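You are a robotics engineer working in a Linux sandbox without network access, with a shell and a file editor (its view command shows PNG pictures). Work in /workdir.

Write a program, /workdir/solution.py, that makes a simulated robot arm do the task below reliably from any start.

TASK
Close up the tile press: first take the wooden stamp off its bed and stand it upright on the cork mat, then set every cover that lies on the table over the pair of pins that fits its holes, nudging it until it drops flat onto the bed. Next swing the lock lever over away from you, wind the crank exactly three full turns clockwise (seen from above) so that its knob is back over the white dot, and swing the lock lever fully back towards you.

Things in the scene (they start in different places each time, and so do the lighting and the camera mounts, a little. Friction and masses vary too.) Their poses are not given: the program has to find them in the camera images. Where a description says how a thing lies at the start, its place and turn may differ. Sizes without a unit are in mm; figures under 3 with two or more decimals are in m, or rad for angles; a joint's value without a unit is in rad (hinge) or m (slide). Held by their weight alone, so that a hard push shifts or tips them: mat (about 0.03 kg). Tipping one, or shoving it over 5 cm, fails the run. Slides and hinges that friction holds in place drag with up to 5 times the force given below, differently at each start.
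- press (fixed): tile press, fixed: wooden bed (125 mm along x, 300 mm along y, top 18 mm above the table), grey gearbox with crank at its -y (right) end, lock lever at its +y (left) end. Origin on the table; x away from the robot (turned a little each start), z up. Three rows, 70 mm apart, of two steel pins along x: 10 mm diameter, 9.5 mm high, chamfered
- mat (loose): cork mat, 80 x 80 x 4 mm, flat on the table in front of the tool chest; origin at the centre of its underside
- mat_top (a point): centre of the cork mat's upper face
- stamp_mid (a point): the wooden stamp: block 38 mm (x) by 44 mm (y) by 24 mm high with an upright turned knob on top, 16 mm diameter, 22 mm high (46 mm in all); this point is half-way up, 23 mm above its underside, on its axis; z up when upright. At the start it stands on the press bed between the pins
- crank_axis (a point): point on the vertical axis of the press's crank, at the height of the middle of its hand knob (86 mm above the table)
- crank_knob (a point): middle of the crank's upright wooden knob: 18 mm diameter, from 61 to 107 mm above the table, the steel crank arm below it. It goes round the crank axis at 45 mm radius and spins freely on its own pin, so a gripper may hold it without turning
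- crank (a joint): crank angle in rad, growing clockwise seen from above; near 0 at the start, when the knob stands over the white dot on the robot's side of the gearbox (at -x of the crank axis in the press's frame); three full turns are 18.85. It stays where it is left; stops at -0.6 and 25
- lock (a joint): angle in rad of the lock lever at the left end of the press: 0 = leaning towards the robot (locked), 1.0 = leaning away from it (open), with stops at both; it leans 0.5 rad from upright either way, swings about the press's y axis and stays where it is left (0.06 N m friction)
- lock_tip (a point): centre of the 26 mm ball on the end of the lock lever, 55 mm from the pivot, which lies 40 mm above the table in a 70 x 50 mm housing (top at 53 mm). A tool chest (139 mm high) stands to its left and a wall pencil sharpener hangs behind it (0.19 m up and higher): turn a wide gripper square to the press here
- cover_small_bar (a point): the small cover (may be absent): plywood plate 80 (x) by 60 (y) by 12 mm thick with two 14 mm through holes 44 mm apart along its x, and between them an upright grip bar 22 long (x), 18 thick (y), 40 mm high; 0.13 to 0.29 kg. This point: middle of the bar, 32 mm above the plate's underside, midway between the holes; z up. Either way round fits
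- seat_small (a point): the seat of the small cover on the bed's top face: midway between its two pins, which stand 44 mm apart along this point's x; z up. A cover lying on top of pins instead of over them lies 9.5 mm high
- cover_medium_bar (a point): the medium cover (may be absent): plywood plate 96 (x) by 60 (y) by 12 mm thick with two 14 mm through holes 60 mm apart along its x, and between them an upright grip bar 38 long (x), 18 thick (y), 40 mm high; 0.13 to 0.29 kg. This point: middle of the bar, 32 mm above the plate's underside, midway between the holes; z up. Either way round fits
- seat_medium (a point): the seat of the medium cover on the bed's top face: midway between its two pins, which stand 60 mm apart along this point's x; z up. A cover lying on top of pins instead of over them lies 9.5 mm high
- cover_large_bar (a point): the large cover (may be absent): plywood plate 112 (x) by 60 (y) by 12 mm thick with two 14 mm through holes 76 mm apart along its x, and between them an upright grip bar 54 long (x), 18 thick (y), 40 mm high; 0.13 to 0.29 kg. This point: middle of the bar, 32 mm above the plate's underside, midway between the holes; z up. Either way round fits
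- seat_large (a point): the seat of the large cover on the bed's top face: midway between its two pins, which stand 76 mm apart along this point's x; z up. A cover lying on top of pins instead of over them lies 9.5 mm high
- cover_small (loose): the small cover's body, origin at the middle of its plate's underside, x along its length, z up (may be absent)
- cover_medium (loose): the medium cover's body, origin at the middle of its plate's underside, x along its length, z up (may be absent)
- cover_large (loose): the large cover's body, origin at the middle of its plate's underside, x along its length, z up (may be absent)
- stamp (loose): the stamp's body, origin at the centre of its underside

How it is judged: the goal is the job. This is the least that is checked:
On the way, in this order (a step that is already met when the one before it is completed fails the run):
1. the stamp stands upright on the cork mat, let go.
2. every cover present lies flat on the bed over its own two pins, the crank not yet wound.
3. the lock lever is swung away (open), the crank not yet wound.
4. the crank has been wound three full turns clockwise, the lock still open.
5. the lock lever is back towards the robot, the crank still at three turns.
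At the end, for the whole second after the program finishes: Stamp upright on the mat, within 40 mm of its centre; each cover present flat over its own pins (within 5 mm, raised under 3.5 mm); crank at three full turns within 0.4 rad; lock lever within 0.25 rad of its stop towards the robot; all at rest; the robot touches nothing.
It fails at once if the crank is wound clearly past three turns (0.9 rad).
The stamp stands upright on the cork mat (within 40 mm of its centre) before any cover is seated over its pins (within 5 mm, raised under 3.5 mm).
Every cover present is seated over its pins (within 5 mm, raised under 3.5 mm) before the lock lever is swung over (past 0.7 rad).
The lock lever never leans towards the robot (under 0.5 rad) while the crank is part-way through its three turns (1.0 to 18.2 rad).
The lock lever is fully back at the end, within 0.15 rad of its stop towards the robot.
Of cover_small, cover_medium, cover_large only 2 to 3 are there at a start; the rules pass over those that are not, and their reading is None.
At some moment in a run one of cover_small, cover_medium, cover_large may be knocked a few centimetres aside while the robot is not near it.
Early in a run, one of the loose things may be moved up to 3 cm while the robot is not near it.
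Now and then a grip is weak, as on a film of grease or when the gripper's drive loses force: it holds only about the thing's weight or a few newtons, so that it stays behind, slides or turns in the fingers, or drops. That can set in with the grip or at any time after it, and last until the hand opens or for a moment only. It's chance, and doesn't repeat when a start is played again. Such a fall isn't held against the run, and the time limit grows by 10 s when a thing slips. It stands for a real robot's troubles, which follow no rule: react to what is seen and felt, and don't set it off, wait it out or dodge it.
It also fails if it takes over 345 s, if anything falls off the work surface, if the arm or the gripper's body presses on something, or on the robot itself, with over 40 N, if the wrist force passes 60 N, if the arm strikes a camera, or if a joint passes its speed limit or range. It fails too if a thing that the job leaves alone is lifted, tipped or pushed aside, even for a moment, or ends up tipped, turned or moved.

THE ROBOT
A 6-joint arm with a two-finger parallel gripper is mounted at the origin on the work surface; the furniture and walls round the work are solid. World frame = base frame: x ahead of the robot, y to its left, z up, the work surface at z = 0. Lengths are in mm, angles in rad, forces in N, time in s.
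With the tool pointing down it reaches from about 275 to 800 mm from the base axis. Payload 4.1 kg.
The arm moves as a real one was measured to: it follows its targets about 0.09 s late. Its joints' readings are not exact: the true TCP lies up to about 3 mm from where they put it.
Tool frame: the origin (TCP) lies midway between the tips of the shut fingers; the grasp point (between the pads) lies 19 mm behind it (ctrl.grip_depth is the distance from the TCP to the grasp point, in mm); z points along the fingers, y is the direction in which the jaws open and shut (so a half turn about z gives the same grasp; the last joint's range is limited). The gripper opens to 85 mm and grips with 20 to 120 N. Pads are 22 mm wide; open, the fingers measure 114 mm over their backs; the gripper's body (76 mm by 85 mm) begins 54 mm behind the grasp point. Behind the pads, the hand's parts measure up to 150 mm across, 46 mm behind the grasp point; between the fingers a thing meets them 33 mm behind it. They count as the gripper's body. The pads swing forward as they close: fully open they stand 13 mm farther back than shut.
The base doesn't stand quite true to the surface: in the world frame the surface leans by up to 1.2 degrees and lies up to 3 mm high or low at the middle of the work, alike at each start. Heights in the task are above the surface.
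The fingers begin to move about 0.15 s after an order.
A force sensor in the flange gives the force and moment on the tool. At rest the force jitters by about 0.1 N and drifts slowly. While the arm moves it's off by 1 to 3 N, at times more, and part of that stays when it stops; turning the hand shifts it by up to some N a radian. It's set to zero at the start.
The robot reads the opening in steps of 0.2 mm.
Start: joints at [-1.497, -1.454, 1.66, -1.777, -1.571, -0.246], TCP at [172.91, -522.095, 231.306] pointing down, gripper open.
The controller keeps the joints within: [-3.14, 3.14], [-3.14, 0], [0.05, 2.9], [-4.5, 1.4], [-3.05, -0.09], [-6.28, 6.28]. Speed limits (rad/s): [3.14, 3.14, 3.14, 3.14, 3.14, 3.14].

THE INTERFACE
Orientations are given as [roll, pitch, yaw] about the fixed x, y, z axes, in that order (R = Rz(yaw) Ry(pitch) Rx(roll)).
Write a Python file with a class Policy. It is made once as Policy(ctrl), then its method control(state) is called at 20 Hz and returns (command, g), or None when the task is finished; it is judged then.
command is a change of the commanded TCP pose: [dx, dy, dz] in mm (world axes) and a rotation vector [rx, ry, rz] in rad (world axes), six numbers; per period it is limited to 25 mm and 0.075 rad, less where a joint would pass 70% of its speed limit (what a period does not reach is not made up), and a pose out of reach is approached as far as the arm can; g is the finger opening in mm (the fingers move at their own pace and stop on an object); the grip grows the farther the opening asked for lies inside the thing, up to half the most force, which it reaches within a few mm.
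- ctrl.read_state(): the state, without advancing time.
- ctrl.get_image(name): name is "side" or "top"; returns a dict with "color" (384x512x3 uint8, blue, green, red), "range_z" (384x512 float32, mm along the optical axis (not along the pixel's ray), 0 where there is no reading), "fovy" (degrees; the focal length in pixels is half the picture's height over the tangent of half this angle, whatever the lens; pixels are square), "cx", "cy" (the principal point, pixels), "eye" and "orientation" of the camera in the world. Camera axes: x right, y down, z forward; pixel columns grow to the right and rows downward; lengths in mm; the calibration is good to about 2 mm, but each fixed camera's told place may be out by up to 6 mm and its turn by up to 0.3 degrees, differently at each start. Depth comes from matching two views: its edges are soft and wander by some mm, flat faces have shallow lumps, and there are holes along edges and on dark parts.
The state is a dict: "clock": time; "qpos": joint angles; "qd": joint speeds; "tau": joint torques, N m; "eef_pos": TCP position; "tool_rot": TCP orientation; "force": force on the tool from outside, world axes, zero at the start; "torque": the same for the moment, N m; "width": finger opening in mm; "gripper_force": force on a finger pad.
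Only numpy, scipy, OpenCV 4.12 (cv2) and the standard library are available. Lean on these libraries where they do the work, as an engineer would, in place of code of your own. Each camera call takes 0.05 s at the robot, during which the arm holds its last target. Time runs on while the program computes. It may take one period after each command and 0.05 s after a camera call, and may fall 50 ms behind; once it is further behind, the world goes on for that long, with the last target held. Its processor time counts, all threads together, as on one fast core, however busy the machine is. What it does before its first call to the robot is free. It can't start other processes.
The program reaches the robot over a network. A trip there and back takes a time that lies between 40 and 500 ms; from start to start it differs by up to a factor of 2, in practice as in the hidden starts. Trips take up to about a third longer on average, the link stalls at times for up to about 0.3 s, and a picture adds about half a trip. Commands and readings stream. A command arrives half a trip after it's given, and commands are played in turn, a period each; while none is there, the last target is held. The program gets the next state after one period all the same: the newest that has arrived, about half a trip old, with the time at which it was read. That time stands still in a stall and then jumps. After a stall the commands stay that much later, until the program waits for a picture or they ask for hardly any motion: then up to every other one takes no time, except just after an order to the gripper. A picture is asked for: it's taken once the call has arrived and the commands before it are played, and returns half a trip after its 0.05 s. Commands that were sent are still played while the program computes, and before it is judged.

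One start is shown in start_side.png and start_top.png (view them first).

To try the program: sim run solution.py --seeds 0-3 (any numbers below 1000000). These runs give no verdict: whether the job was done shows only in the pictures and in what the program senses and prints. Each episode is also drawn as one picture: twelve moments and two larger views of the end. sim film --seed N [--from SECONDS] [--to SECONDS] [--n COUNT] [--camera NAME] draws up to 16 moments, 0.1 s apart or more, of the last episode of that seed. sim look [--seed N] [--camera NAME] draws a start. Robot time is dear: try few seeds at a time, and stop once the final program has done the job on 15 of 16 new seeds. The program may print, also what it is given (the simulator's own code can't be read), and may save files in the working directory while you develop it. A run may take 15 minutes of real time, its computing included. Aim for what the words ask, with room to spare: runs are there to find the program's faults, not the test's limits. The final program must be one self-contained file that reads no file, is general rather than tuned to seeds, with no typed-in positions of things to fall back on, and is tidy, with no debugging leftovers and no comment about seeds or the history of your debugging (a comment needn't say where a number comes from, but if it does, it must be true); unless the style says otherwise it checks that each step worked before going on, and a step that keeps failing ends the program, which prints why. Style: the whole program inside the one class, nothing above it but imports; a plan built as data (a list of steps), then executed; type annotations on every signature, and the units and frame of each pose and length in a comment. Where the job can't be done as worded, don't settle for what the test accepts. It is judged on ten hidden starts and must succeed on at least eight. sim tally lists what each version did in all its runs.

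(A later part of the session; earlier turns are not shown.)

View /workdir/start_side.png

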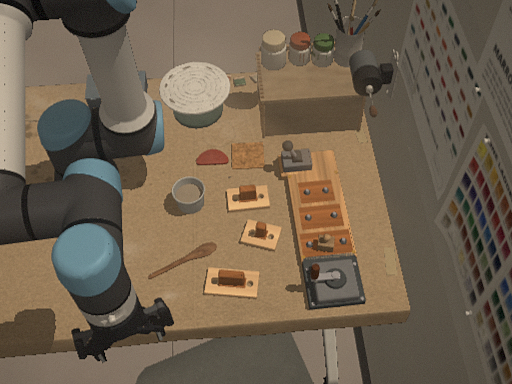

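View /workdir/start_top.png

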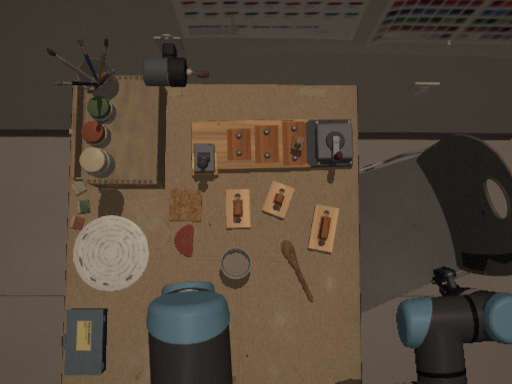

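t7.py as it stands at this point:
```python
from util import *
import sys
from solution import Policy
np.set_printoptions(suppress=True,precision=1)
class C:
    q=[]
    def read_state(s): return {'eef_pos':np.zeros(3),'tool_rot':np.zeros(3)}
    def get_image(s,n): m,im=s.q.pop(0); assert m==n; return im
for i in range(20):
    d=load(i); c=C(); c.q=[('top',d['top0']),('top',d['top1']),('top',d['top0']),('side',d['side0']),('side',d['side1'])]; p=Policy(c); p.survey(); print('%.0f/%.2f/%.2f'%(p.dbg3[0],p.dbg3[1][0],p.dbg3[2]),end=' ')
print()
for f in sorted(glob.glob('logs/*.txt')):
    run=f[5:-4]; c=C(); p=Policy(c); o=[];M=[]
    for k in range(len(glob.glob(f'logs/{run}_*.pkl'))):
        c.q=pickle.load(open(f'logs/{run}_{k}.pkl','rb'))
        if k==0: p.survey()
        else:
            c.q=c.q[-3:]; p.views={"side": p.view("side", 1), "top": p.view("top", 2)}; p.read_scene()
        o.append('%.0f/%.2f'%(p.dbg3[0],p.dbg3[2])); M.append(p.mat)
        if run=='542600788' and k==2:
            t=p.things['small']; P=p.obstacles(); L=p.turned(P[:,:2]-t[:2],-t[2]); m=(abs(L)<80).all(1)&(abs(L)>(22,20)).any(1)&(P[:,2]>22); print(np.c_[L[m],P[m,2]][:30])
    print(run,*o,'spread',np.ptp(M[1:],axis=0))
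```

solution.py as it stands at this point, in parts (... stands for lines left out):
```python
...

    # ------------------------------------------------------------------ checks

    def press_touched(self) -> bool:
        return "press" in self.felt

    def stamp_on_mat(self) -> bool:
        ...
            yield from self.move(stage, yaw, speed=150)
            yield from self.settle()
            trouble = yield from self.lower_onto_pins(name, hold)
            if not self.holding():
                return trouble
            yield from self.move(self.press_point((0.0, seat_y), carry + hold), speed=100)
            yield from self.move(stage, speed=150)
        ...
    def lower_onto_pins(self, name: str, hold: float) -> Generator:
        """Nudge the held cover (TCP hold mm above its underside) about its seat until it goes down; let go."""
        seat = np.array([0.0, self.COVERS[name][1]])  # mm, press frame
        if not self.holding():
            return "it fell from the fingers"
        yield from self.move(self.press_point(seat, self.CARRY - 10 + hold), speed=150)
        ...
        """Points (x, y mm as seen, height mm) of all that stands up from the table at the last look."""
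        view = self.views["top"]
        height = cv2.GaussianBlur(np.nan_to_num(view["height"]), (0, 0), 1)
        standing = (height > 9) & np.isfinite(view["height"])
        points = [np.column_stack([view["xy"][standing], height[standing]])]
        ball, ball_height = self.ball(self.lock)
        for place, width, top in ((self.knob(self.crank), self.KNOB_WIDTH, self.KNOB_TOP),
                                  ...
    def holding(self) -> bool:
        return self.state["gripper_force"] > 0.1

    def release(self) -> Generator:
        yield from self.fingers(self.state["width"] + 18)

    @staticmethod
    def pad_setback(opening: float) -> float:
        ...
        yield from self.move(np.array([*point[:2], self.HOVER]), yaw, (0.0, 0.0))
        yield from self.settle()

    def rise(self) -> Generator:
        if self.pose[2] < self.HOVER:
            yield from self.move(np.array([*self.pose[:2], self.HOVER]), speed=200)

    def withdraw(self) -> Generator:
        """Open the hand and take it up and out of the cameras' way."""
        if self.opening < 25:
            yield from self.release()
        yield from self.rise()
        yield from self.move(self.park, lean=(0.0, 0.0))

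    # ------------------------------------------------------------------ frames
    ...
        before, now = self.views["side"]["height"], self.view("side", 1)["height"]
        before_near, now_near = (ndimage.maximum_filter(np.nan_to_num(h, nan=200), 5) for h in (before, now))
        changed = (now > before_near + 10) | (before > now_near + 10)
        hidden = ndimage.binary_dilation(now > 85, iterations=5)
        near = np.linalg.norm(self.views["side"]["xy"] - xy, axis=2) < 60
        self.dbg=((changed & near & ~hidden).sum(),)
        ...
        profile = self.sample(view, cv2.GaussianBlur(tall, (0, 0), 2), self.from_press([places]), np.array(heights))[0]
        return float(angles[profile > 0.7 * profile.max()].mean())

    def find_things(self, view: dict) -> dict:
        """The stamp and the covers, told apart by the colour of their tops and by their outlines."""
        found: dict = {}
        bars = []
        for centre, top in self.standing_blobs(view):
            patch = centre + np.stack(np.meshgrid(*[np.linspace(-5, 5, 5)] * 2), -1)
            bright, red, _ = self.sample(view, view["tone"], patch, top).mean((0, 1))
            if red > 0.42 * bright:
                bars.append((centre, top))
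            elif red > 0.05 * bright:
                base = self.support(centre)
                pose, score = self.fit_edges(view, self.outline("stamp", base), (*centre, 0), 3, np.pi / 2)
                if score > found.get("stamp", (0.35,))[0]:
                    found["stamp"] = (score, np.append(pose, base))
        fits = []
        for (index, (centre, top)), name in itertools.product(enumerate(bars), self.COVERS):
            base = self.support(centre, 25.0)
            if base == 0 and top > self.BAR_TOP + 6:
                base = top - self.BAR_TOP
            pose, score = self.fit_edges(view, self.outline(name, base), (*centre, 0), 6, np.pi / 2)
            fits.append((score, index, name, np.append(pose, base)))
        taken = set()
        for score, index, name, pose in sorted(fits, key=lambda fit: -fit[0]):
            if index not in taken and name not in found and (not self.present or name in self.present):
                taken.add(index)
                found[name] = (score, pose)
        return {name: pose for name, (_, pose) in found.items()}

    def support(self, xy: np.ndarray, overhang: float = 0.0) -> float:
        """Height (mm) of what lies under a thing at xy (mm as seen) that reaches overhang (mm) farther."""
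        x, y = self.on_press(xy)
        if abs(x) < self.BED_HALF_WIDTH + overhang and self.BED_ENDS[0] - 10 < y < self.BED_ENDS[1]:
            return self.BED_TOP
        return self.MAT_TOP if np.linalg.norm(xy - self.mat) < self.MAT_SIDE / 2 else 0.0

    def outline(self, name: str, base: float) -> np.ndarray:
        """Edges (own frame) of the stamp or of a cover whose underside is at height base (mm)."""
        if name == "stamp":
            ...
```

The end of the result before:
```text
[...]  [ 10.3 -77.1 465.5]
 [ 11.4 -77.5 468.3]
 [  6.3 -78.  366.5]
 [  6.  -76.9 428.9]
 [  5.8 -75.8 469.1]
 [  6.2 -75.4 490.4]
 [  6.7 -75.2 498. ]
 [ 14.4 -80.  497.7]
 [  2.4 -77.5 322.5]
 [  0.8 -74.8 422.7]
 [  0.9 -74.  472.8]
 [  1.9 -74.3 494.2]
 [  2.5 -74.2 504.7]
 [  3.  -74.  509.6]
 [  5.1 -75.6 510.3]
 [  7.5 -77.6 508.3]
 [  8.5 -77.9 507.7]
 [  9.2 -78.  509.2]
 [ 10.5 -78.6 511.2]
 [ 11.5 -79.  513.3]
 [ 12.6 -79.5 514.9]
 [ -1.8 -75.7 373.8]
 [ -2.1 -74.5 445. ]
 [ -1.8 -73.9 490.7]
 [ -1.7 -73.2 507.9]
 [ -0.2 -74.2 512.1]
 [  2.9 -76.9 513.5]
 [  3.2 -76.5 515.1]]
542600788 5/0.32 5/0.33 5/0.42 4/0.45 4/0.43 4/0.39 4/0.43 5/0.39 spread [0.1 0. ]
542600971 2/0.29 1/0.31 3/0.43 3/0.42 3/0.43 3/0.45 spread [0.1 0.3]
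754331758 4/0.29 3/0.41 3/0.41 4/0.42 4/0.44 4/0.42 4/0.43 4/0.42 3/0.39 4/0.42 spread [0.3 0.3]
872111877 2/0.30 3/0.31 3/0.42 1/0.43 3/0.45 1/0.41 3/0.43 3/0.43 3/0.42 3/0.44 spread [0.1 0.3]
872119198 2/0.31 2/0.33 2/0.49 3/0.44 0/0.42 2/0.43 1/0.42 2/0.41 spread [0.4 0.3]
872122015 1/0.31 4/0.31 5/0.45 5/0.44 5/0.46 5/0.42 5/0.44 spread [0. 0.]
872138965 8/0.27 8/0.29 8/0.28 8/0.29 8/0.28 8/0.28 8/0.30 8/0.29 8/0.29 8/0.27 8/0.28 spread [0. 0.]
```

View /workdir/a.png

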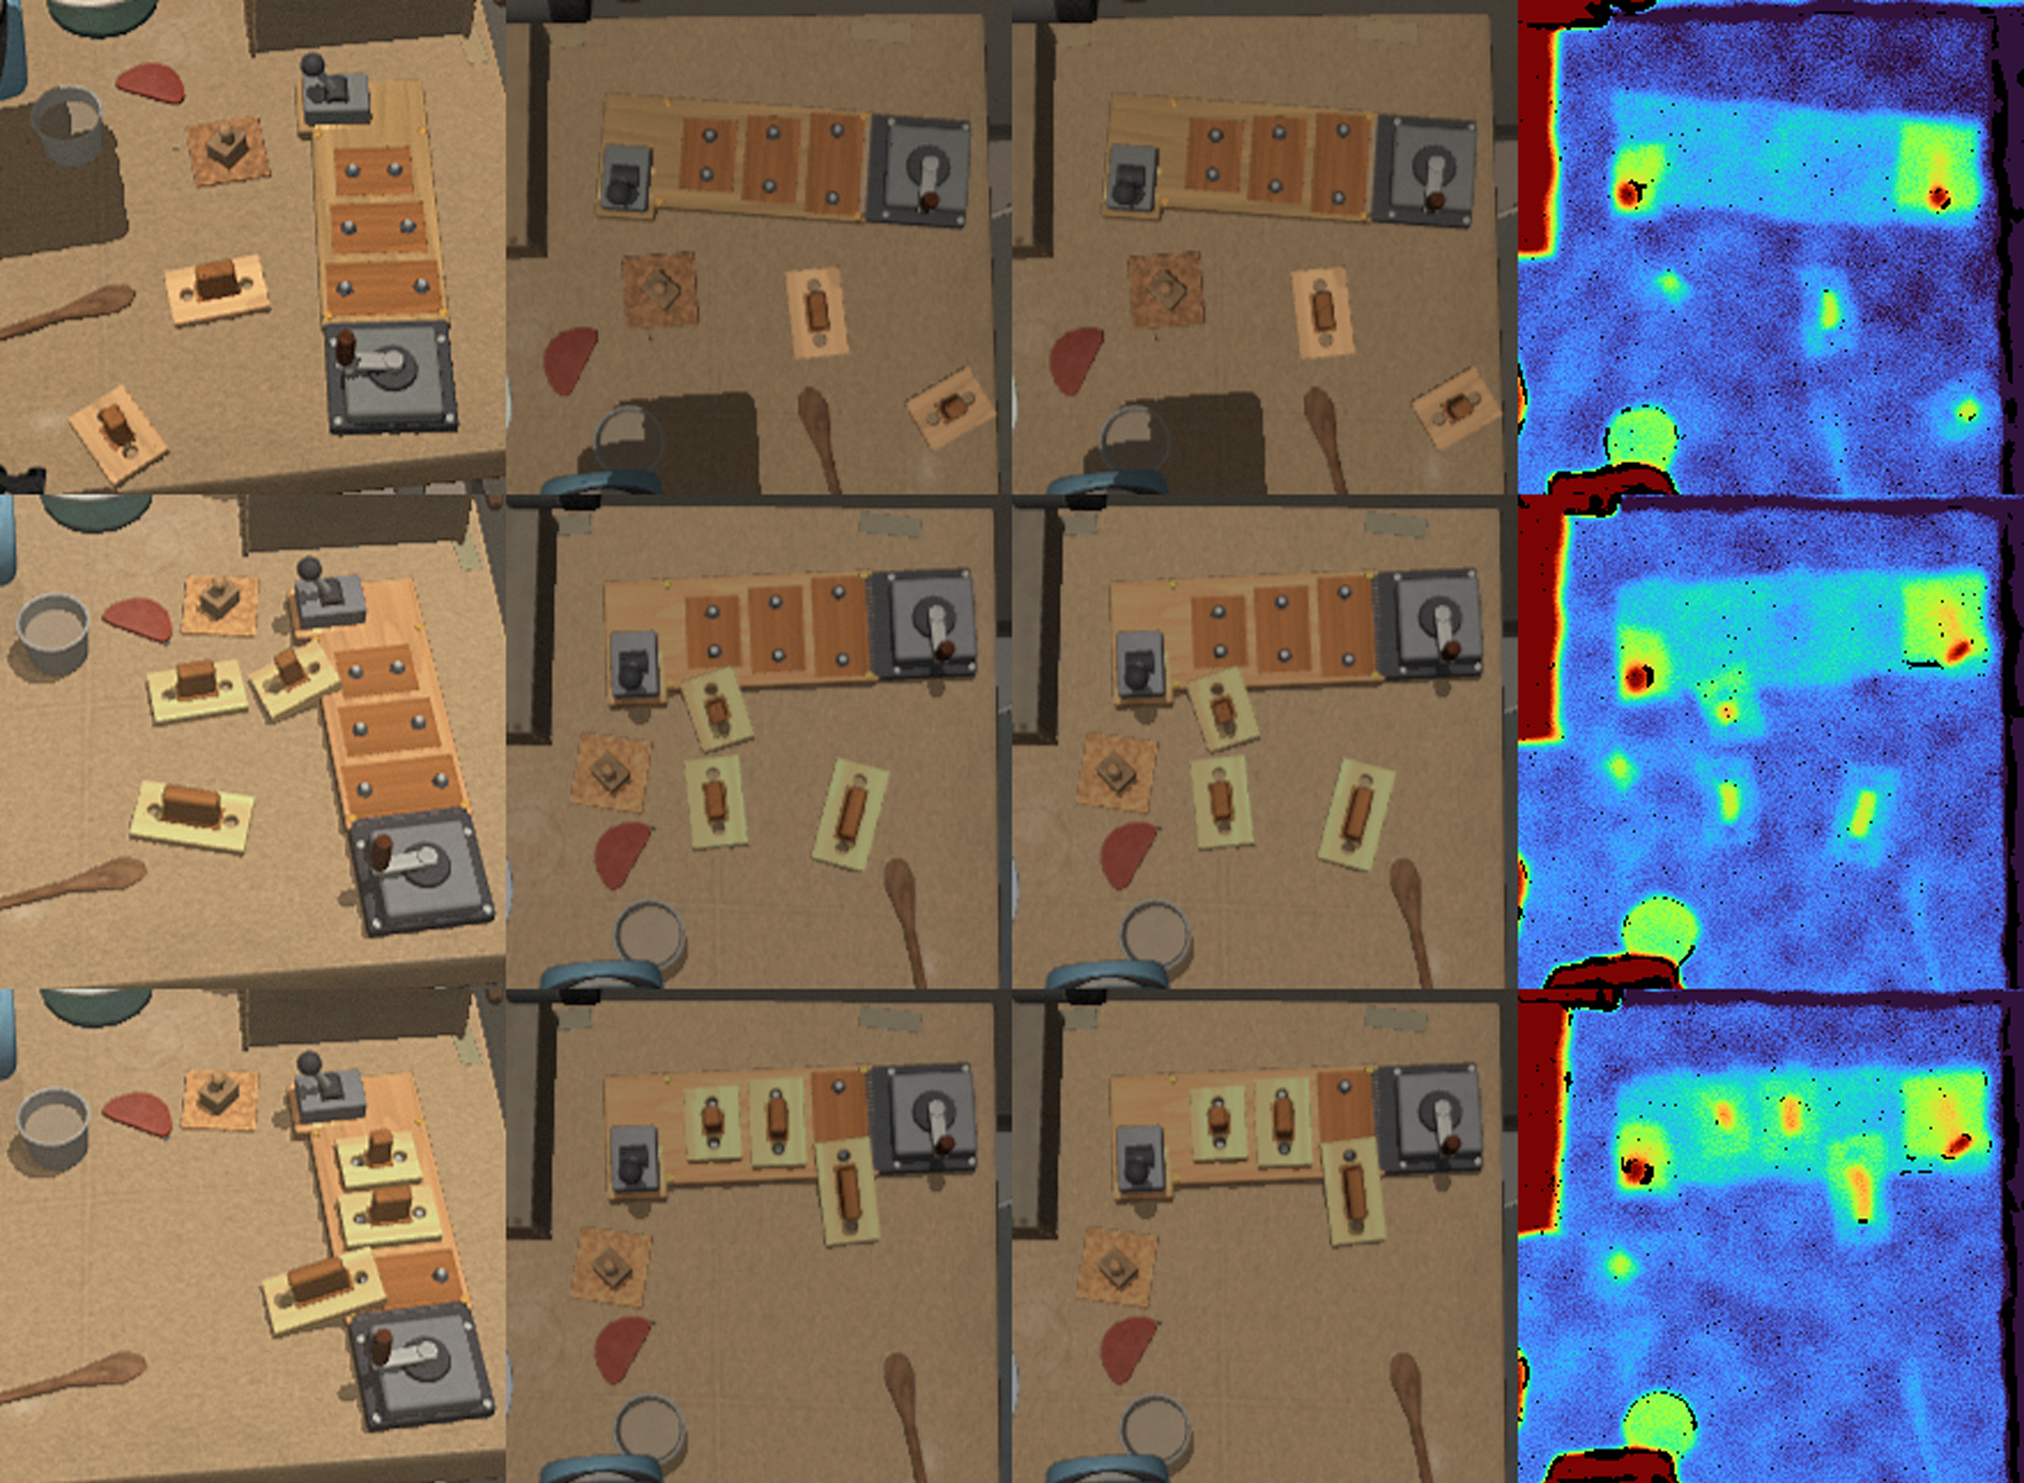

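```bash
cd /workdir; python3 - <<'E'
import re
s=open('solution.py').read()
def rep(a,b):
    global s
    assert s.count(a)==1,(s.count(a),a); s=s.replace(a,b)
s=re.sub(r' *self\.dbg\d?=.*\n','',s)
rep("""        standing = (height > 9) & np.isfinite(view["height"])
""","""        standing = (height > 9) & (view["height"] < 200)  # what is higher is the parked arm or a wall
""")
rep("ndimage.binary_dilation(now > 85, iterations=5)","ndimage.binary_dilation((now > 85) | (before > 85), iterations=5)")
m=re.search(r'    def find_things\(.*?\n(?=\n    def outline)',s,re.S)
s=s[:m.start()]+'''    def find_things(self, view: dict) -> dict:
        """The stamp (tan on top) and the covers (reddish bars, sized by outline), laid out as self.things."""
        fits = []
        for blob, (centre, top) in enumerate(self.standing_blobs(view)):
            patch = centre + np.stack(np.meshgrid(*[np.linspace(-5, 5, 5)] * 2), -1)
            bright, red, _ = self.sample(view, view["tone"], patch, top).mean((0, 1))
            if red > 0.42 * bright:
                fits += [(*self.fit_cover(view, name, centre, top), name, blob) for name in self.COVERS]
            elif red > 0.05 * bright:
                base = self.support(centre)
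                pose, score = self.fit_edges(view, self.outline("stamp", base), (*centre, 0), 3, np.pi / 2)
                fits.append((score, np.append(pose, base), "stamp", blob))
        things, taken = {}, set()
        for score, thing, name, blob in sorted(fits, key=lambda fit: -fit[0]):
            expected = name in self.present or not self.present
            if score > 0.33 and expected and name not in things and blob not in taken:
                things[name] = thing
                taken.add(blob)
        return things

    def fit_cover(self, view: dict, name: str, centre: np.ndarray, top: float) -> tuple:
        """Score and self.things entry of this cover for a bar at centre (mm as seen) with its top at height top (mm)."""
        base = self.support(centre) or (top - self.BAR_TOP if top > self.BAR_TOP + 6 else 0.0)
        edges = self.outline(name, base)
        pose, score = self.fit_edges(view, edges, (*centre, 0), 6, np.pi / 2)
        rim = pose[:2] + self.turned(0.85 * edges[:, 0, :2], pose[2])  # mm as seen, a little inside its edge
        leans_on_bed = any(self.support(xy) == self.BED_TOP for xy in rim)
        return score, np.append(pose, self.BED_TOP if leans_on_bed else base)

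    def support(self, xy: np.ndarray) -> float:
        """Height (mm) of the bed, the mat or the table, whichever lies at xy (mm as seen)."""
        x, y = self.on_press(xy)
        if abs(x) < self.BED_HALF_WIDTH and self.BED_ENDS[0] < y < self.BED_ENDS[1]:
            return self.BED_TOP
        return self.MAT_TOP if np.linalg.norm(xy - self.mat) < self.MAT_SIDE / 2 else 0.0
'''+s[m.end():]
rep('''            if not self.holding():
                return trouble''','''            if not self.holding():
                return trouble''')
rep("    def press_touched(self) -> bool:\n","    def press_touched(self) -> bool:\n")
rep('''    def release(self) -> Generator:
''','''    def release(self) -> Generator:
        """Open just enough to let go, clear of the neighbouring bars."""
''')
rep('''    def rise(self) -> Generator:
        if self.pose[2] < self.HOVER:
            yield from self.move(np.array([*self.pose[:2], self.HOVER]), speed=200)

''','')
rep('''        yield from self.rise()
''','''        if self.pose[2] < self.HOVER:
            yield from self.move(np.array([*self.pose[:2], self.HOVER]), speed=200)
''')
open('solution.py','w').write(s)
E
sed -i "s/o.append('%.0f.*;  *M.app/o.append(' '.join(n[:2]+'%d'%t[3] for n,t in sorted(p.things.items()))+'|'); M.app/; s/print('%.0f\/%.2f\/%.2f'.*/print(len(p.things),end=' ')/; /542600788/,+1d" t7.py; python3 t7.py; cat solution.py; awk 'length>120' solution.py
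```

```text
3 4 3 3 4 3 4 3 4 4 3 4 4 4 3 3 3 3 3 3 
211091998 la0 sm0 st18| la0 sm0 st4| la0 sm18 st4| la18 sm18 st4| la18 sm18 st4| la18 sm18 st4| la18 sm18 st4| spread [0.3 0.3]
211165426 la0 me0 sm0 st18| la0 me0 sm0 st18| la0 me0 sm0 st4| la0 me0 sm18 st4| la0 me18 sm18 st4| la0 me18 sm18 st4| la18 me18 sm18 st4| la18 me18 sm18 st4| la18 me18 sm18 st4| la18 me18 sm18 st4| spread [0.3 0. ]
211515301 la0 me0 sm0 st18| la0 me0 sm0 st4| la0 me0 sm18 st4| la0 me18 sm18 st4| la18 me18 sm18 st4| la18 me18 sm18 st4| la18 me18 sm18 st4| la18 me18 sm18 st4| spread [0.  0.3]
211593721 la0 me0 st18| la0 me0 st4| la0 me18 st4| la0 me18 st4| spread [0.3 0. ]
542600641 me0 sm0 st18| me0 sm0 st18| me0 sm0 st4| me0 sm0 st4| me0 sm0 st4| me0 sm0 st4| me0 sm18 st4| me0 sm0 st4| me0 sm18 st4| me18 sm18 st4| spread [0.3 0.3]
542600755 la0 me0 sm0 st18| la0 me0 sm0 st18| la0 me0 sm0 st18| la0 me0 sm0 st4| la0 me0 sm18 st4| la0 me0 sm18 st4| la0 me0 sm18 st4| la0 me0 sm18 st4| la0 me0 sm18 st4| la0 me0 sm18 st4| la0 me18 sm18 st4| la18 me18 sm18 st4| spread [0.5 0.2]
542600788 me0 sm0 st18| me0 sm0 st18| me0 sm0 st4| me0 sm18 st4| me18 sm18 st4| me18 sm18 st4| me18 sm18 st4| me18 sm18 st4| spread [0.1 0. ]
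542600971 me0 sm0 st18| me0 sm0 st18| me0 sm0 st4| me0 sm18 st4| me0 sm18 st4| me18 sm18 st4| spread [0.1 0.3]
754331758 la0 me0 sm0 st18| la0 me0 st4| la0 me0 sm0 st4| la0 me0 sm18 st4| la0 me18 sm18 st4| la18 me18 sm18 st4| la18 me18 sm18 st4| la18 me18 sm18 st4| la18 me18 sm18 st4| la18 me18 sm18 st4| spread [0.3 0.3]
872111877 me0 sm0 st18| me0 sm0 st18| me0 sm0 st4| me0 sm0 st4| me0 sm18 st4| me18 sm18 st4| me18 sm18 st4| me18 sm18 st4| me18 sm18 st4| me18 sm18 st4| spread [0.1 0.3]
872119198 la0 me0 st18| la0 me0 st18| la0 me0 st4| la0 me18 st4| la18 me18 st4| la18 me18 st4| la18 me18 st4| la18 me18 st4| spread [0.4 0.3]
872122015 la0 me0 sm0 st18| la0 me0 sm0 st18| la0 me0 sm0 st4| la0 me0 sm18 st4| la0 me18 sm18 st4| la0 me18 sm18 st4| la18 me18 sm18 st4| spread [0. 0.]
872138965 me0 sm0 st18| me0 sm0 st18| me0 sm0 st0| me0 sm0 st0| me0 sm0 st0| me0 sm0 st0| me0 sm0| me0 sm0| me0 sm0 st0| me0 sm0| me0 sm0 st0| spread [0. 0.]
import itertools
from typing import Any, Generator

import cv2
import numpy as np
from scipy import ndimage
from scipy.spatial import KDTree
from scipy.spatial.transform import Rotation


class Policy:
    """Closes up the tile press.

    Lengths are in mm, angles in rad, forces in N. Frames:
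      world  the robot's base frame, as its own readings give it;
      seen   the world as one camera gives it, which is some mm out (the top camera unless said);
      press  origin between the middle pair of pins, x along the pair, y towards the lock lever.
    A height is measured up from the table. The hand's pose is (x, y, z of the TCP, yaw, lean about
    x, lean about y) in the world; at yaw 0 without lean it points down with its jaws along y.
    Motions are generators that set self.pose and self.opening, and yield once per control period.
    """

    # The press (mm, press frame and heights). Its ends and axes are measured from pictures of it.
    BED_TOP, BED_HALF_WIDTH, BED_ENDS = 18.0, 62.5, (-110.0, 190.0)
    PIN_HEIGHT, PIN_RADIUS = 9.5, 5.0
    CRANK_AXIS, CRANK_RADIUS, KNOB_WIDTH, KNOB_TOP = (0.0, -170.0), 45.0, 18.0, 107.0
    LOCK_PIVOT, LOCK_HEIGHT, LOCK_RADIUS, BALL_WIDTH = (-35.0, 155.0), 40.0, 55.0, 26.0
    WOUND = 6 * np.pi  # rad, crank angle when done

    # The loose things (mm, heights above their own underside).
    COVERS = {"small": (44.0, 70.0), "medium": (60.0, 0.0), "large": (76.0, -70.0)}  # pin pitch, seat y
    PLATE_TOP, BAR_TOP, BAR_THICK = 12.0, 52.0, 18.0
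    STAMP_FACE = (29.0, 36.0)  # top of the block as the cameras show it
    BLOCK_TOP, STAMP_TOP, STAMP_KNOB = 24.0, 46.0, 16.0
    MAT_SIDE, MAT_TOP = 80.0, 4.0

    # Motion.
    PERIOD = 0.05  # s
    HOVER = 135.0  # mm, height of the TCP at which the hand clears everything on the press
    CARRY = 62.0  # mm, height of a carried thing's underside
    LIGHT_GRIP = 8.0  # N on a pad: a thing that meets its support early slides in this grip without harm
    STAGE_X = -135.0  # mm, press frame: a carried cover may turn in front of this line
    NUDGES = ((0, 0), (3, 0), (-3, 0), (0, 3), (0, -3), (6, 0), (-6, 0))  # mm, press frame
    TRIES = 6  # per step of the plan

    def __init__(self, ctrl: Any) -> None:
        self.ctrl = ctrl
        self.state = ctrl.read_state()
        self.pose = np.array([*self.state["eef_pos"], self.state["tool_rot"][2], 0.0, 0.0])  # world
        self.opening = 50.0  # mm
        self.light_opening = 0.0  # mm: gives the light grip on what is held
        self.park = self.pose[:3].copy()  # mm, world: from here the arm hides nothing from the cameras
        self.planes: dict = {}  # camera name -> the table's plane as it sees it
        self.views: dict = {}  # camera name -> its view at the last look
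        self.things: dict = {}  # name -> (x, y mm as seen, yaw rad, height mm of what it stands on)
        self.present: set = set()  # names of the things in the first look
        self.felt: set = set()  # steps whose result the hand has felt
        self.press = np.zeros(3)  # x, y mm as seen, yaw rad
        self.side_press = np.zeros(3)  # the same as the side camera sees it
        self.mat = np.zeros(2)  # mm as seen
        self.shift = np.zeros(2)  # mm, from seen to world
        self.table = np.zeros(3)  # world: z = a x + b y + c (mm)
        self.crank = 0.0  # rad, clockwise from the white dot
        self.lock = 0.0  # rad, 0 towards the robot
        self.routine = self.run()

    def control(self, state: dict) -> tuple | None:
        """One period: the change of the TCP pose (mm and rotation vector, world) and the opening (mm)."""
        self.state = state
        before = self.pose.copy()
        try:
            next(self.routine)
        except StopIteration:
            return None
        except RuntimeError as reason:
            print(f"Stopped at {state['clock']:.0f} s: {reason}.")
            return None
        spin = self.attitude(self.pose) * self.attitude(before).inv()
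        return np.concatenate([self.pose[:3] - before[:3], spin.as_rotvec()]), self.opening

    # ------------------------------------------------------------------ the plan

    def make_plan(self) -> list:
        """The steps in order, each as (label, action, check, arguments of both)."""
        covers = [name for name in self.COVERS if name in self.present]
        if len(covers) < 2:
            raise RuntimeError("fewer than two covers are to be seen")
        return [
            ("locate the press by touch", self.touch_press, self.press_touched, ()),
            ("stand the stamp on the mat", self.move_stamp, self.stamp_on_mat, ()),
            *[(f"seat the {name} cover", self.seat_cover, self.cover_seated, (name,)) for name in covers],
            ("open the lock", self.swing_lock, self.lock_swung, (1.0,)),
            ("wind the crank", self.wind_crank, self.crank_wound, ()),
            ("close the lock", self.swing_lock, self.lock_swung, (0.0,)),
        ]

    def run(self) -> Generator:
        """Do the first step whose check fails, look at the result, and so on until all checks pass."""
        self.survey()
        plan = self.make_plan()
        tries = {label: 0 for label, *_ in plan}
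        while due := [(label, action, args) for label, action, check, args in plan if not check(*args)]:
            label, action, args = due[0]
            if tries[label] == self.TRIES:
                raise RuntimeError(f"could not {label} in {self.TRIES} tries")
            tries[label] += 1
            trouble = yield from action(*args)
            print(f"{self.state['clock']:5.1f} s  {label}: {trouble or 'carried out'}")
            yield from self.withdraw()
            self.look()
        print(f"{self.state['clock']:5.1f} s  every step is checked and done")

    # ------------------------------------------------------------------ checks

    def press_touched(self) -> bool:
        return "press" in self.felt

    def stamp_on_mat(self) -> bool:
        stamp = self.things.get("stamp")
        return "stamp" in self.felt and stamp is not None and np.linalg.norm(stamp[:2] - self.mat) < 25

    def cover_seated(self, name: str) -> bool:
        """Whether a cover is over its pins and down on the bed; raised, the two cameras disagree about it."""
        cover = self.things.get(name)
        if cover is None:
            return False
        place = self.on_press(cover[:2])
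        if np.linalg.norm(place - (0.0, self.COVERS[name][1])) > 4:
            return False
        guess = self.side_press[:2] + self.turned(place, self.side_press[2])
        pose, _ = self.fit_edges(self.views["side"], self.outline(name, self.BED_TOP), (*guess, cover[2]), 9, 0)
        return np.linalg.norm(pose[:2] - guess) < (4.0 if name in self.felt else 2.5)

    def lock_swung(self, goal: float) -> bool:
        """Whether the lever is at the stop at goal (rad); opening is over once the crank is wound."""
        return (goal > 0.5 and self.crank_wound()) or (("lock", goal) in self.felt and abs(self.lock - goal) < 0.35)

    def crank_wound(self) -> bool:
        return "crank" in self.felt and abs(self.crank - self.WOUND) < 0.3

    # ------------------------------------------------------------------ actions: each returns its trouble, if any

    def touch_press(self) -> Generator:
        """Feel the bed and one pin from two sides, to tie what is seen to the world frame."""
        stamp = self.on_press(self.located("stamp")[:2])
        pin = max(self.pins()[[0, 4]], key=lambda xy: np.linalg.norm(xy - stamp))  # mm, press frame
        yaw, opening = self.press[2], 34.0
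        yield from self.hover(self.press_point(pin, 0), yaw, opening)
        if self.disturbed(self.from_press(pin)):
            return "something near the pin has moved"
        yield from self.move(self.press_point(pin, self.BED_TOP + 13))
        contact = yield from self.creep((0, 0, -1), 25)
        if contact is None:
            return "the bed was not felt"
        self.table[2] += contact[2] + self.pad_setback(opening) - self.press_point(pin, self.BED_TOP)[2]
        for way, turn in (((0, -np.sign(pin[1])), 0.0), ((-1, 0), -np.pi / 2)):
            start = pin + 2.0 * np.array(way)
            if turn:
                yield from self.move(self.press_point(pin, self.BED_TOP + 14), speed=60)
                yield from self.move(self.press_point(start, self.BED_TOP + 14), yaw + turn)
            yield from self.move(self.press_point(start, self.BED_TOP + 1), speed=60)
            along = self.turned(way, yaw)
            contact = yield from self.creep((*along, 0), 22, force=3.0, lead=1.3)
            if contact is None:
                return "the pin was not felt"
            slack = self.state["width"] / 2 - self.PIN_RADIUS
            self.shift += along * ((contact[:2] - self.press_point(pin, 0)[:2]) @ along - slack)
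        yield from self.move(self.press_point(pin, self.BED_TOP + 1), speed=60)
        self.felt.add("press")

    def move_stamp(self) -> Generator:
        """Carry the stamp to the mat by its knob, arriving with the jaws along x to clear the chest."""
        self.felt.discard("stamp")
        stamp = self.located("stamp")
        hold = self.BLOCK_TOP + 3  # mm, TCP above the underside
        grasps = [(self.press[2] + turn, self.STAMP_KNOB, hold) for turn in np.radians([90, 0, 45, -45])]
        trouble = yield from self.pick(stamp, self.clear_grasp(stamp, (22, 22), grasps), self.CARRY)
        if trouble:
            return trouble
        yaw = self.nearest_yaw(self.press[2] + np.pi / 2, self.pose[3])
        if stamp[3] == self.BED_TOP:
            edge = (-70.0, 70.0)  # mm, press frame: leave the bed between the covers and the lock lever
            yield from self.move(self.press_point(edge, self.CARRY + hold), yaw, speed=150)
        yield from self.move(self.world_point(self.mat, self.CARRY + hold), yaw, speed=150)
        trouble = yield from self.set_down(self.world_point(self.mat, self.MAT_TOP + hold), 4)
        if not trouble:
            self.felt.add("stamp")
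        return trouble

    def seat_cover(self, name: str) -> Generator:
        """Bring a cover to its pins. One that does not lie flat on the table, or will not go on, is laid there."""
        self.felt.discard(name)
        cover = self.located(name)
        pitch, seat_y = self.COVERS[name]
        across, endwise = (cover[2], self.BAR_THICK), (cover[2] + np.pi / 2, pitch - 22)
        grasps = [(*across, 24.0), (*across, 32.0), (*endwise, 26.0), (*across, 39.0), (*endwise, 39.0)]
        grasp = self.clear_grasp(cover, (pitch / 2, 20), grasps)
        twist, hold = grasp[0] - cover[2], grasp[2]
        carry = max(self.CARRY, cover[3] + self.BAR_TOP + 8)  # mm, height of its underside
        trouble = yield from self.pick(cover, grasp, carry)
        if trouble:
            return trouble
        x, y = self.on_press(cover[:2])
        if x > self.STAGE_X:
            yield from self.move(self.press_point((self.STAGE_X, y), carry + hold), speed=150)
        yaw = self.nearest_yaw(self.press[2] + twist, self.pose[3])
        trouble = "it lay askew"
        if cover[3] == 0:
            stage = self.press_point((self.STAGE_X, seat_y), carry + hold)
            yield from self.move(stage, yaw, speed=150)
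            yield from self.settle()
            trouble = yield from self.lower_onto_pins(name, hold)
            if not self.holding():
                return trouble
            yield from self.move(self.press_point((0.0, seat_y), carry + hold), speed=100)
            yield from self.move(stage, speed=150)
        spot = self.free_spot()
        yield from self.move(self.world_point(spot, carry + hold), yaw, speed=150)
        yield from self.set_down(self.world_point(spot, hold), 16 if cover[3] else 4)
        return f"{trouble} and was laid on the table for a fresh grip"

    def lower_onto_pins(self, name: str, hold: float) -> Generator:
        """Nudge the held cover (TCP hold mm above its underside) about its seat until it goes down; let go."""
        seat = np.array([0.0, self.COVERS[name][1]])  # mm, press frame
        if not self.holding():
            return "it fell from the fingers"
        yield from self.move(self.press_point(seat, self.CARRY - 10 + hold), speed=150)
        yield from self.settle()
        yield from self.fingers(self.light_opening)
        free = self.state["force"].copy()
        for nudge in self.NUDGES:
            if not self.holding():
                return "it fell from the fingers"
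            flat = self.press_point(seat + nudge, self.BED_TOP + hold)
            above = flat + (0, 0, self.PIN_HEIGHT + 2.5)
            yield from self.move(above, speed=40)
            contact = yield from self.creep((0, 0, -1), self.PIN_HEIGHT + 9, force=6.0, free=free)
            raised = -np.inf if contact is None else contact[2] - flat[2]  # mm
< truncated lines 253-567 >
...if a thing is missing, as one is while it slides."""
        for _ in range(3):
            self.views = {"side": self.view("side", 1), "top": self.view("top", 2)}
            self.read_scene()
            if self.present <= set(self.things):
                break

    def read_scene(self) -> None:
        """Update the mat, the loose things, the crank and the lever from the top view."""
        view = self.views["top"]
        self.mat = self.find_mat(view)
        self.things = self.find_things(view)
        angles = self.crank + np.linspace(-np.pi, np.pi, 181)
        self.crank = self.find_peak(view, angles, [(self.knob(angle), self.KNOB_TOP - 5) for angle in angles])
        angles = np.linspace(-0.3, 1.3, 81)
        self.lock = float(np.clip(self.find_peak(view, angles, [self.ball(angle) for angle in angles]), 0, 1))

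    def located(self, name: str) -> np.ndarray:
        """A loose thing's entry in self.things."""
        if name not in self.things:
            raise RuntimeError(f"the {name if name == 'stamp' else name + ' cover'} is not seen standing upright")
        return self.things[name]

    def disturbed(self, xy: np.ndarray) -> bool:
        """Whether heights round xy (mm as seen) differ from the last look, seen from the side under the hand."""
        before, now = self.views["side"]["height"], self.view("side", 1)["height"]
        before_near, now_near = (ndimage.maximum_filter(np.nan_to_num(h, nan=200), 5) for h in (before, now))
        changed = (now > before_near + 10) | (before > now_near + 10)
        hidden = ndimage.binary_dilation((now > 85) | (before > 85), iterations=5)
        near = np.linalg.norm(self.views["side"]["xy"] - xy, axis=2) < 60
        return (changed & near & ~hidden).sum() > 30

    def find_peak(self, view: dict, angles: np.ndarray, track: list) -> float:
        """The angle (rad) at which something tall stands on a track of (mm in the press frame, height mm)."""
        tall = np.float32(np.clip(np.nan_to_num(view["height"], nan=80) - 70, 0, 20))
        places, heights = zip(*track)
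        profile = self.sample(view, cv2.GaussianBlur(tall, (0, 0), 2), self.from_press([places]), np.array(heights))[0]
        return float(angles[profile > 0.7 * profile.max()].mean())

    def find_things(self, view: dict) -> dict:
        """The stamp (tan on top) and the covers (reddish bars, sized by outline), laid out as self.things."""
        fits = []
        for blob, (centre, top) in enumerate(self.standing_blobs(view)):
            patch = centre + np.stack(np.meshgrid(*[np.linspace(-5, 5, 5)] * 2), -1)
            bright, red, _ = self.sample(view, view["tone"], patch, top).mean((0, 1))
            if red > 0.42 * bright:
                fits += [(*self.fit_cover(view, name, centre, top), name, blob) for name in self.COVERS]
            elif red > 0.05 * bright:
                base = self.support(centre)
                pose, score = self.fit_edges(view, self.outline("stamp", base), (*centre, 0), 3, np.pi / 2)
                fits.append((score, np.append(pose, base), "stamp", blob))
        things, taken = {}, set()
        for score, thing, name, blob in sorted(fits, key=lambda fit: -fit[0]):
            expected = name in self.present or not self.present
            if score > 0.33 and expected and name not in things and blob not in taken:
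                things[name] = thing
                taken.add(blob)
        return things

    def fit_cover(self, view: dict, name: str, centre: np.ndarray, top: float) -> tuple:
        """Score and self.things entry of this cover for a bar at centre (mm as seen) with its top at height top (mm)."""
        base = self.support(centre) or (top - self.BAR_TOP if top > self.BAR_TOP + 6 else 0.0)
        edges = self.outline(name, base)
        pose, score = self.fit_edges(view, edges, (*centre, 0), 6, np.pi / 2)
        rim = pose[:2] + self.turned(0.85 * edges[:, 0, :2], pose[2])  # mm as seen, a little inside its edge
        leans_on_bed = any(self.support(xy) == self.BED_TOP for xy in rim)
        return score, np.append(pose, self.BED_TOP if leans_on_bed else base)

    def support(self, xy: np.ndarray) -> float:
        """Height (mm) of the bed, the mat or the table, whichever lies at xy (mm as seen)."""
        x, y = self.on_press(xy)
        if abs(x) < self.BED_HALF_WIDTH and self.BED_ENDS[0] < y < self.BED_ENDS[1]:
            return self.BED_TOP
        return self.MAT_TOP if np.linalg.norm(xy - self.mat) < self.MAT_SIDE / 2 else 0.0

    def outline(self, name: str, base: float) -> np.ndarray:
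        """Edges (own frame) of the stamp or of a cover whose underside is at height base (mm)."""
        if name == "stamp":
            return np.vstack([self.box_edges(*self.STAMP_FACE, base + self.BLOCK_TOP),
                              self.ring_edges(self.STAMP_KNOB / 2, base + self.STAMP_TOP - 5)])
        pitch = self.COVERS[name][0]
        holes = [self.ring_edges(7, base + self.PLATE_TOP, side * pitch / 2) for side in (-1, 1)]
        return np.vstack([self.box_edges(pitch + 36, 60, base + self.PLATE_TOP),
                          self.box_edges(pitch - 22, self.BAR_THICK, base + self.BAR_TOP), *holes])

    def standing_blobs(self, view: dict) -> list:
        """(centre mm as seen, height mm of the top) of each small thing that stands up from table or bed."""
        height = np.nan_to_num(view["height"])
        x, y = np.moveaxis(self.on_press(view["xy"]), -1, 0)  # mm, press frame
        gearbox = (np.abs(x) < 70) & (np.abs(y - self.CRANK_AXIS[1]) < 55)
        lock = (np.abs(x - self.LOCK_PIVOT[0]) < 47) & (np.abs(y - self.LOCK_PIVOT[1]) < 40)
        bed = (np.abs(x) < self.BED_HALF_WIDTH + 5) & (y > self.BED_ENDS[0] - 10) & (y < self.BED_ENDS[1])
        rise = cv2.GaussianBlur(height - self.BED_TOP * bed, (0, 0), 1)
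        labels, _ = ndimage.label((rise > 25) & ~gearbox & ~lock & np.isfinite(x))
        areas = np.bincount(labels.ravel())  # pixels
        blobs = []
        for label in np.flatnonzero((areas > 20) & (areas < 420)):
            inside = labels == label
            top = np.percentile(height[inside], 92)
            centre = view["xy"][inside & (height > top - 10)].mean(0)
            ahead, left = self.on_press(centre)
            if top < 100 and -420 < ahead < 100 and -300 < left < 250:
                blobs.append((centre, top))
        return blobs

    def find_mat(self, view: dict) -> np.ndarray:
        """Centre of the mat (mm as seen): the best square outline at a speckled, reddish patch or its last place."""
        bright = view["tone"][..., 0]
        flat = cv2.GaussianBlur(np.nan_to_num(view["height"]), (0, 0), 1) < 17
        grain = np.minimum(np.abs(bright - cv2.medianBlur(bright, 5)) / (bright + 0.2), 0.06)
        red = np.clip(view["tone"][..., 1] / (bright + 0.2), 0, 0.25)
        (grain, grid), (red, _) = (self.plan_view(view, layer * flat, self.MAT_TOP) for layer in (grain, red))
        in_front = self.on_press(grid)[..., 0] < -self.BED_HALF_WIDTH - 35
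        cork = cv2.blur(grain, (36, 36)) * cv2.blur(red, (36, 36)) * in_front
        guesses = [grid.reshape(-1, 2)[cork.argmax()], *([self.mat] if self.present else [])]
        square = self.box_edges(self.MAT_SIDE, self.MAT_SIDE, self.MAT_TOP)
        fits = [self.fit_edges(view, square, (*guess, 0), 15, np.pi / 4) for guess in guesses]
        return max(fits, key=lambda fit: fit[1])[0][:2]

    def find_press(self, view: dict) -> np.ndarray:
        """Pose of the press frame (x, y mm as seen, yaw rad), from the steel pins on the brown seats."""
        tone, grid = self.plan_view(view, view["tone"], self.BED_TOP + 4)
        red = (tone[..., 1] + tone[..., 2]) / (tone[..., 0] + 0.2)
        spots = cv2.GaussianBlur(red, (0, 0), 5) - cv2.GaussianBlur(red, (0, 0), 1.5)
        peak = spots == ndimage.maximum_filter(spots, 9)
        peaks = grid[peak][np.argsort(-spots[peak])[:30]]
        pins, best, pose = self.pins(), 0.0, None
        for (near, far), (pitch, y) in itertools.product(itertools.permutations(peaks, 2), self.COVERS.values()):
            span = far - near
            if abs(np.hypot(*span) - pitch) < 4 and span[0] > abs(span[1]):
                yaw = np.arctan2(span[1], span[0])
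                origin = (near + far) / 2 - self.turned((0, y), yaw)
                misses = np.linalg.norm((origin + self.turned(pins, yaw))[:, None] - peaks, axis=2).min(1)
                score = np.exp(-(misses / 8) ** 2).sum()
                if score > best:
                    best, pose = score, (*origin, yaw)
        if best < 3.5:
            raise RuntimeError("the press's pins are not to be seen")
        seats = [self.box_edges(pitch + 36, 60, self.BED_TOP, y) for pitch, y in self.COVERS.values()]
        return self.fit_edges(view, np.vstack(seats), pose, 6, 0.06)[0]

    # ------------------------------------------------------------------ pictures

    def view(self, name: str, frames: int = 1) -> dict:
        """Average some pictures of one camera into a view.

        "xy" (mm, that camera's idea of the world frame) and "height" (mm above the table, NaN
        without a reading) are given per pixel; "tone" is brightness and two colour differences.
        """
        shots = [self.ctrl.get_image(name) for _ in range(frames)]
        shot = shots[0]
        ranges = np.stack([s["range_z"] for s in shots])
        count = (ranges > 0).sum(0)
        depth = np.where(count > 0, ranges.sum(0) / np.maximum(count, 1), np.nan)
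        rows, cols = np.indices(depth.shape)
        focal = depth.shape[0] / 2 / np.tan(np.radians(shot["fovy"]) / 2)
        turn = Rotation.from_euler("xyz", shot["orientation"]).as_matrix()
        rays = np.dstack([(cols - shot["cx"]) / focal, (rows - shot["cy"]) / focal, np.ones(depth.shape)])
        points = (rays * depth[..., None]) @ turn.T + shot["eye"]
        if name not in self.planes:
            self.planes[name] = self.fit_table(points[::2, ::2].reshape(-1, 3))
        plane = self.planes[name]
        height = points[..., 2] - points[..., :2] @ plane[:2] - plane[2]
        colour = np.mean([s["color"] for s in shots], axis=0, dtype=np.float32)
        blue, green, red = cv2.split(colour / np.median(colour[np.abs(height) < 5], axis=0))
        tone = cv2.merge([(blue + green + red) / 3, 3 * (red - green), 1.5 * (green - blue)])
        return {"xy": points[..., :2], "height": height, "tone": tone, "plane": plane, "turn": turn,
                "eye": shot["eye"], "focal": focal, "centre": np.array([shot["cx"], shot["cy"]])}

    @staticmethod
    def fit_table(points: np.ndarray) -> np.ndarray:
        """Plane (a, b, c) with z = a x + b y + c through the table's points (mm, world frame)."""
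        points = points[np.abs(points[:, 2]) < 30]
        terms = np.column_stack([points[:, :2], np.ones(len(points))])
        plane = np.array([0.0, 0.0, np.median(points[:, 2])])
        for band in (12.0, 8.0, 6.0, 5.0, 5.0):
            near = np.abs(terms @ plane - points[:, 2]) < band
            plane = np.linalg.lstsq(terms[near], points[near, 2], rcond=None)[0]
        return plane

    @staticmethod
    def sample(view: dict, layer: np.ndarray, xy: np.ndarray, height: Any) -> np.ndarray:
        """Values of an image layer at a 2-D array of points (xy mm as seen, height mm above the table)."""
        z = xy @ view["plane"][:2] + view["plane"][2] + height
        local = (np.dstack([xy, z]) - view["eye"]) @ view["turn"]
        pixels = local[..., :2] / local[..., 2:] * view["focal"] + view["centre"]
        return cv2.remap(layer, pixels.astype(np.float32), None, cv2.INTER_LINEAR)

    def plan_view(self, view: dict, layer: np.ndarray, height: float) -> tuple:
        """A layer resampled on a 2 mm grid over the arm's reach, and the grid (mm as seen)."""
        grid = np.stack(np.meshgrid(np.arange(200, 800, 2.0), np.arange(-450, 300, 2.0), indexing="ij"), -1)
        return self.sample(view, layer, grid, height), grid

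    @staticmethod
    def box_edges(length: float, width: float, height: float, y: float = 0.0) -> np.ndarray:
        """A level rectangle as short edge pieces of four (x, y, height, normal x, normal y), mm, own frame."""
        pieces = []
        for normal, reach, span in (((1, 0), length, width), ((-1, 0), length, width),
                                    ((0, 1), width, length), ((0, -1), width, length)):
            along = np.linspace(2 - span / 2, span / 2 - 2, 4 * max(1, round(span / 18)))
            xy = np.multiply(normal, reach / 2) + np.outer(along, normal[::-1]) + (0, y)
            pieces.append(np.column_stack([xy, np.tile((height, *normal), (len(along), 1))]))
        return np.vstack(pieces).reshape(-1, 4, 5)

    @staticmethod
    def ring_edges(radius: float, height: float, x: float = 0.0, y: float = 0.0) -> np.ndarray:
        """A level circle as edge pieces, laid out as in box_edges."""
        angles = np.linspace(0, 2 * np.pi, 4 * max(3, round(radius / 3)), endpoint=False)
        normals = np.column_stack([np.cos(angles), np.sin(angles)])
        return np.column_stack([normals * radius + (x, y), np.full(len(angles), height), normals]).reshape(-1, 4, 5)

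    def edge_scores(self, view: dict, edges: np.ndarray, poses: np.ndarray, gap: float) -> np.ndarray:
        """Contrast across the edges, gap mm to either side, for each pose (x, y mm as seen, yaw rad)."""
        flat = edges.reshape(-1, 5)
        spin = np.exp(1j * poses[:, 2:])
        origin = poses[:, :1] + 1j * poses[:, 1:2]
        sides = []
        for offset in (gap, -gap):
            local = flat[:, :2] + offset * flat[:, 3:]
            placed = origin + spin * (local[:, 0] + 1j * local[:, 1])
            sides.append(self.sample(view, view["tone"], np.dstack([placed.real, placed.imag]), flat[:, 2]))
        steps = (sides[0] - sides[1]).reshape(len(poses), -1, 4, 3).mean(2)
        return np.sqrt(np.linalg.norm(steps, axis=2)).mean(1)

    def fit_edges(self, view: dict, edges: np.ndarray, guess: Any, reach: float, swing: float) -> tuple:
        """Best pose (x, y mm as seen, yaw rad) within reach (mm) and swing (rad) of a guess, and its score."""
        pose, step = np.array(guess, float), 3.0
        radius = np.hypot(edges[..., 0], edges[..., 1]).max()
        for gap in (3.0, 2.0, 2.0, 2.0):
            slides = np.linspace(-reach, reach, 2 * round(reach / step) + 1)
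            turns = np.linspace(-swing, swing, 2 * round(swing * radius / step / 1.5) + 1)
            poses = pose + np.stack(np.meshgrid(slides, slides, turns), -1).reshape(-1, 3)
            scores = self.edge_scores(view, edges, poses, gap)
            pose = poses[scores.argmax()]
            reach, swing, step = step, min(swing, 1.5 * step / radius), step / 2.2
        return pose, float(scores.max())
        """Score and self.things entry of this cover for a bar at centre (mm as seen) with its top at height top (mm)."""
```

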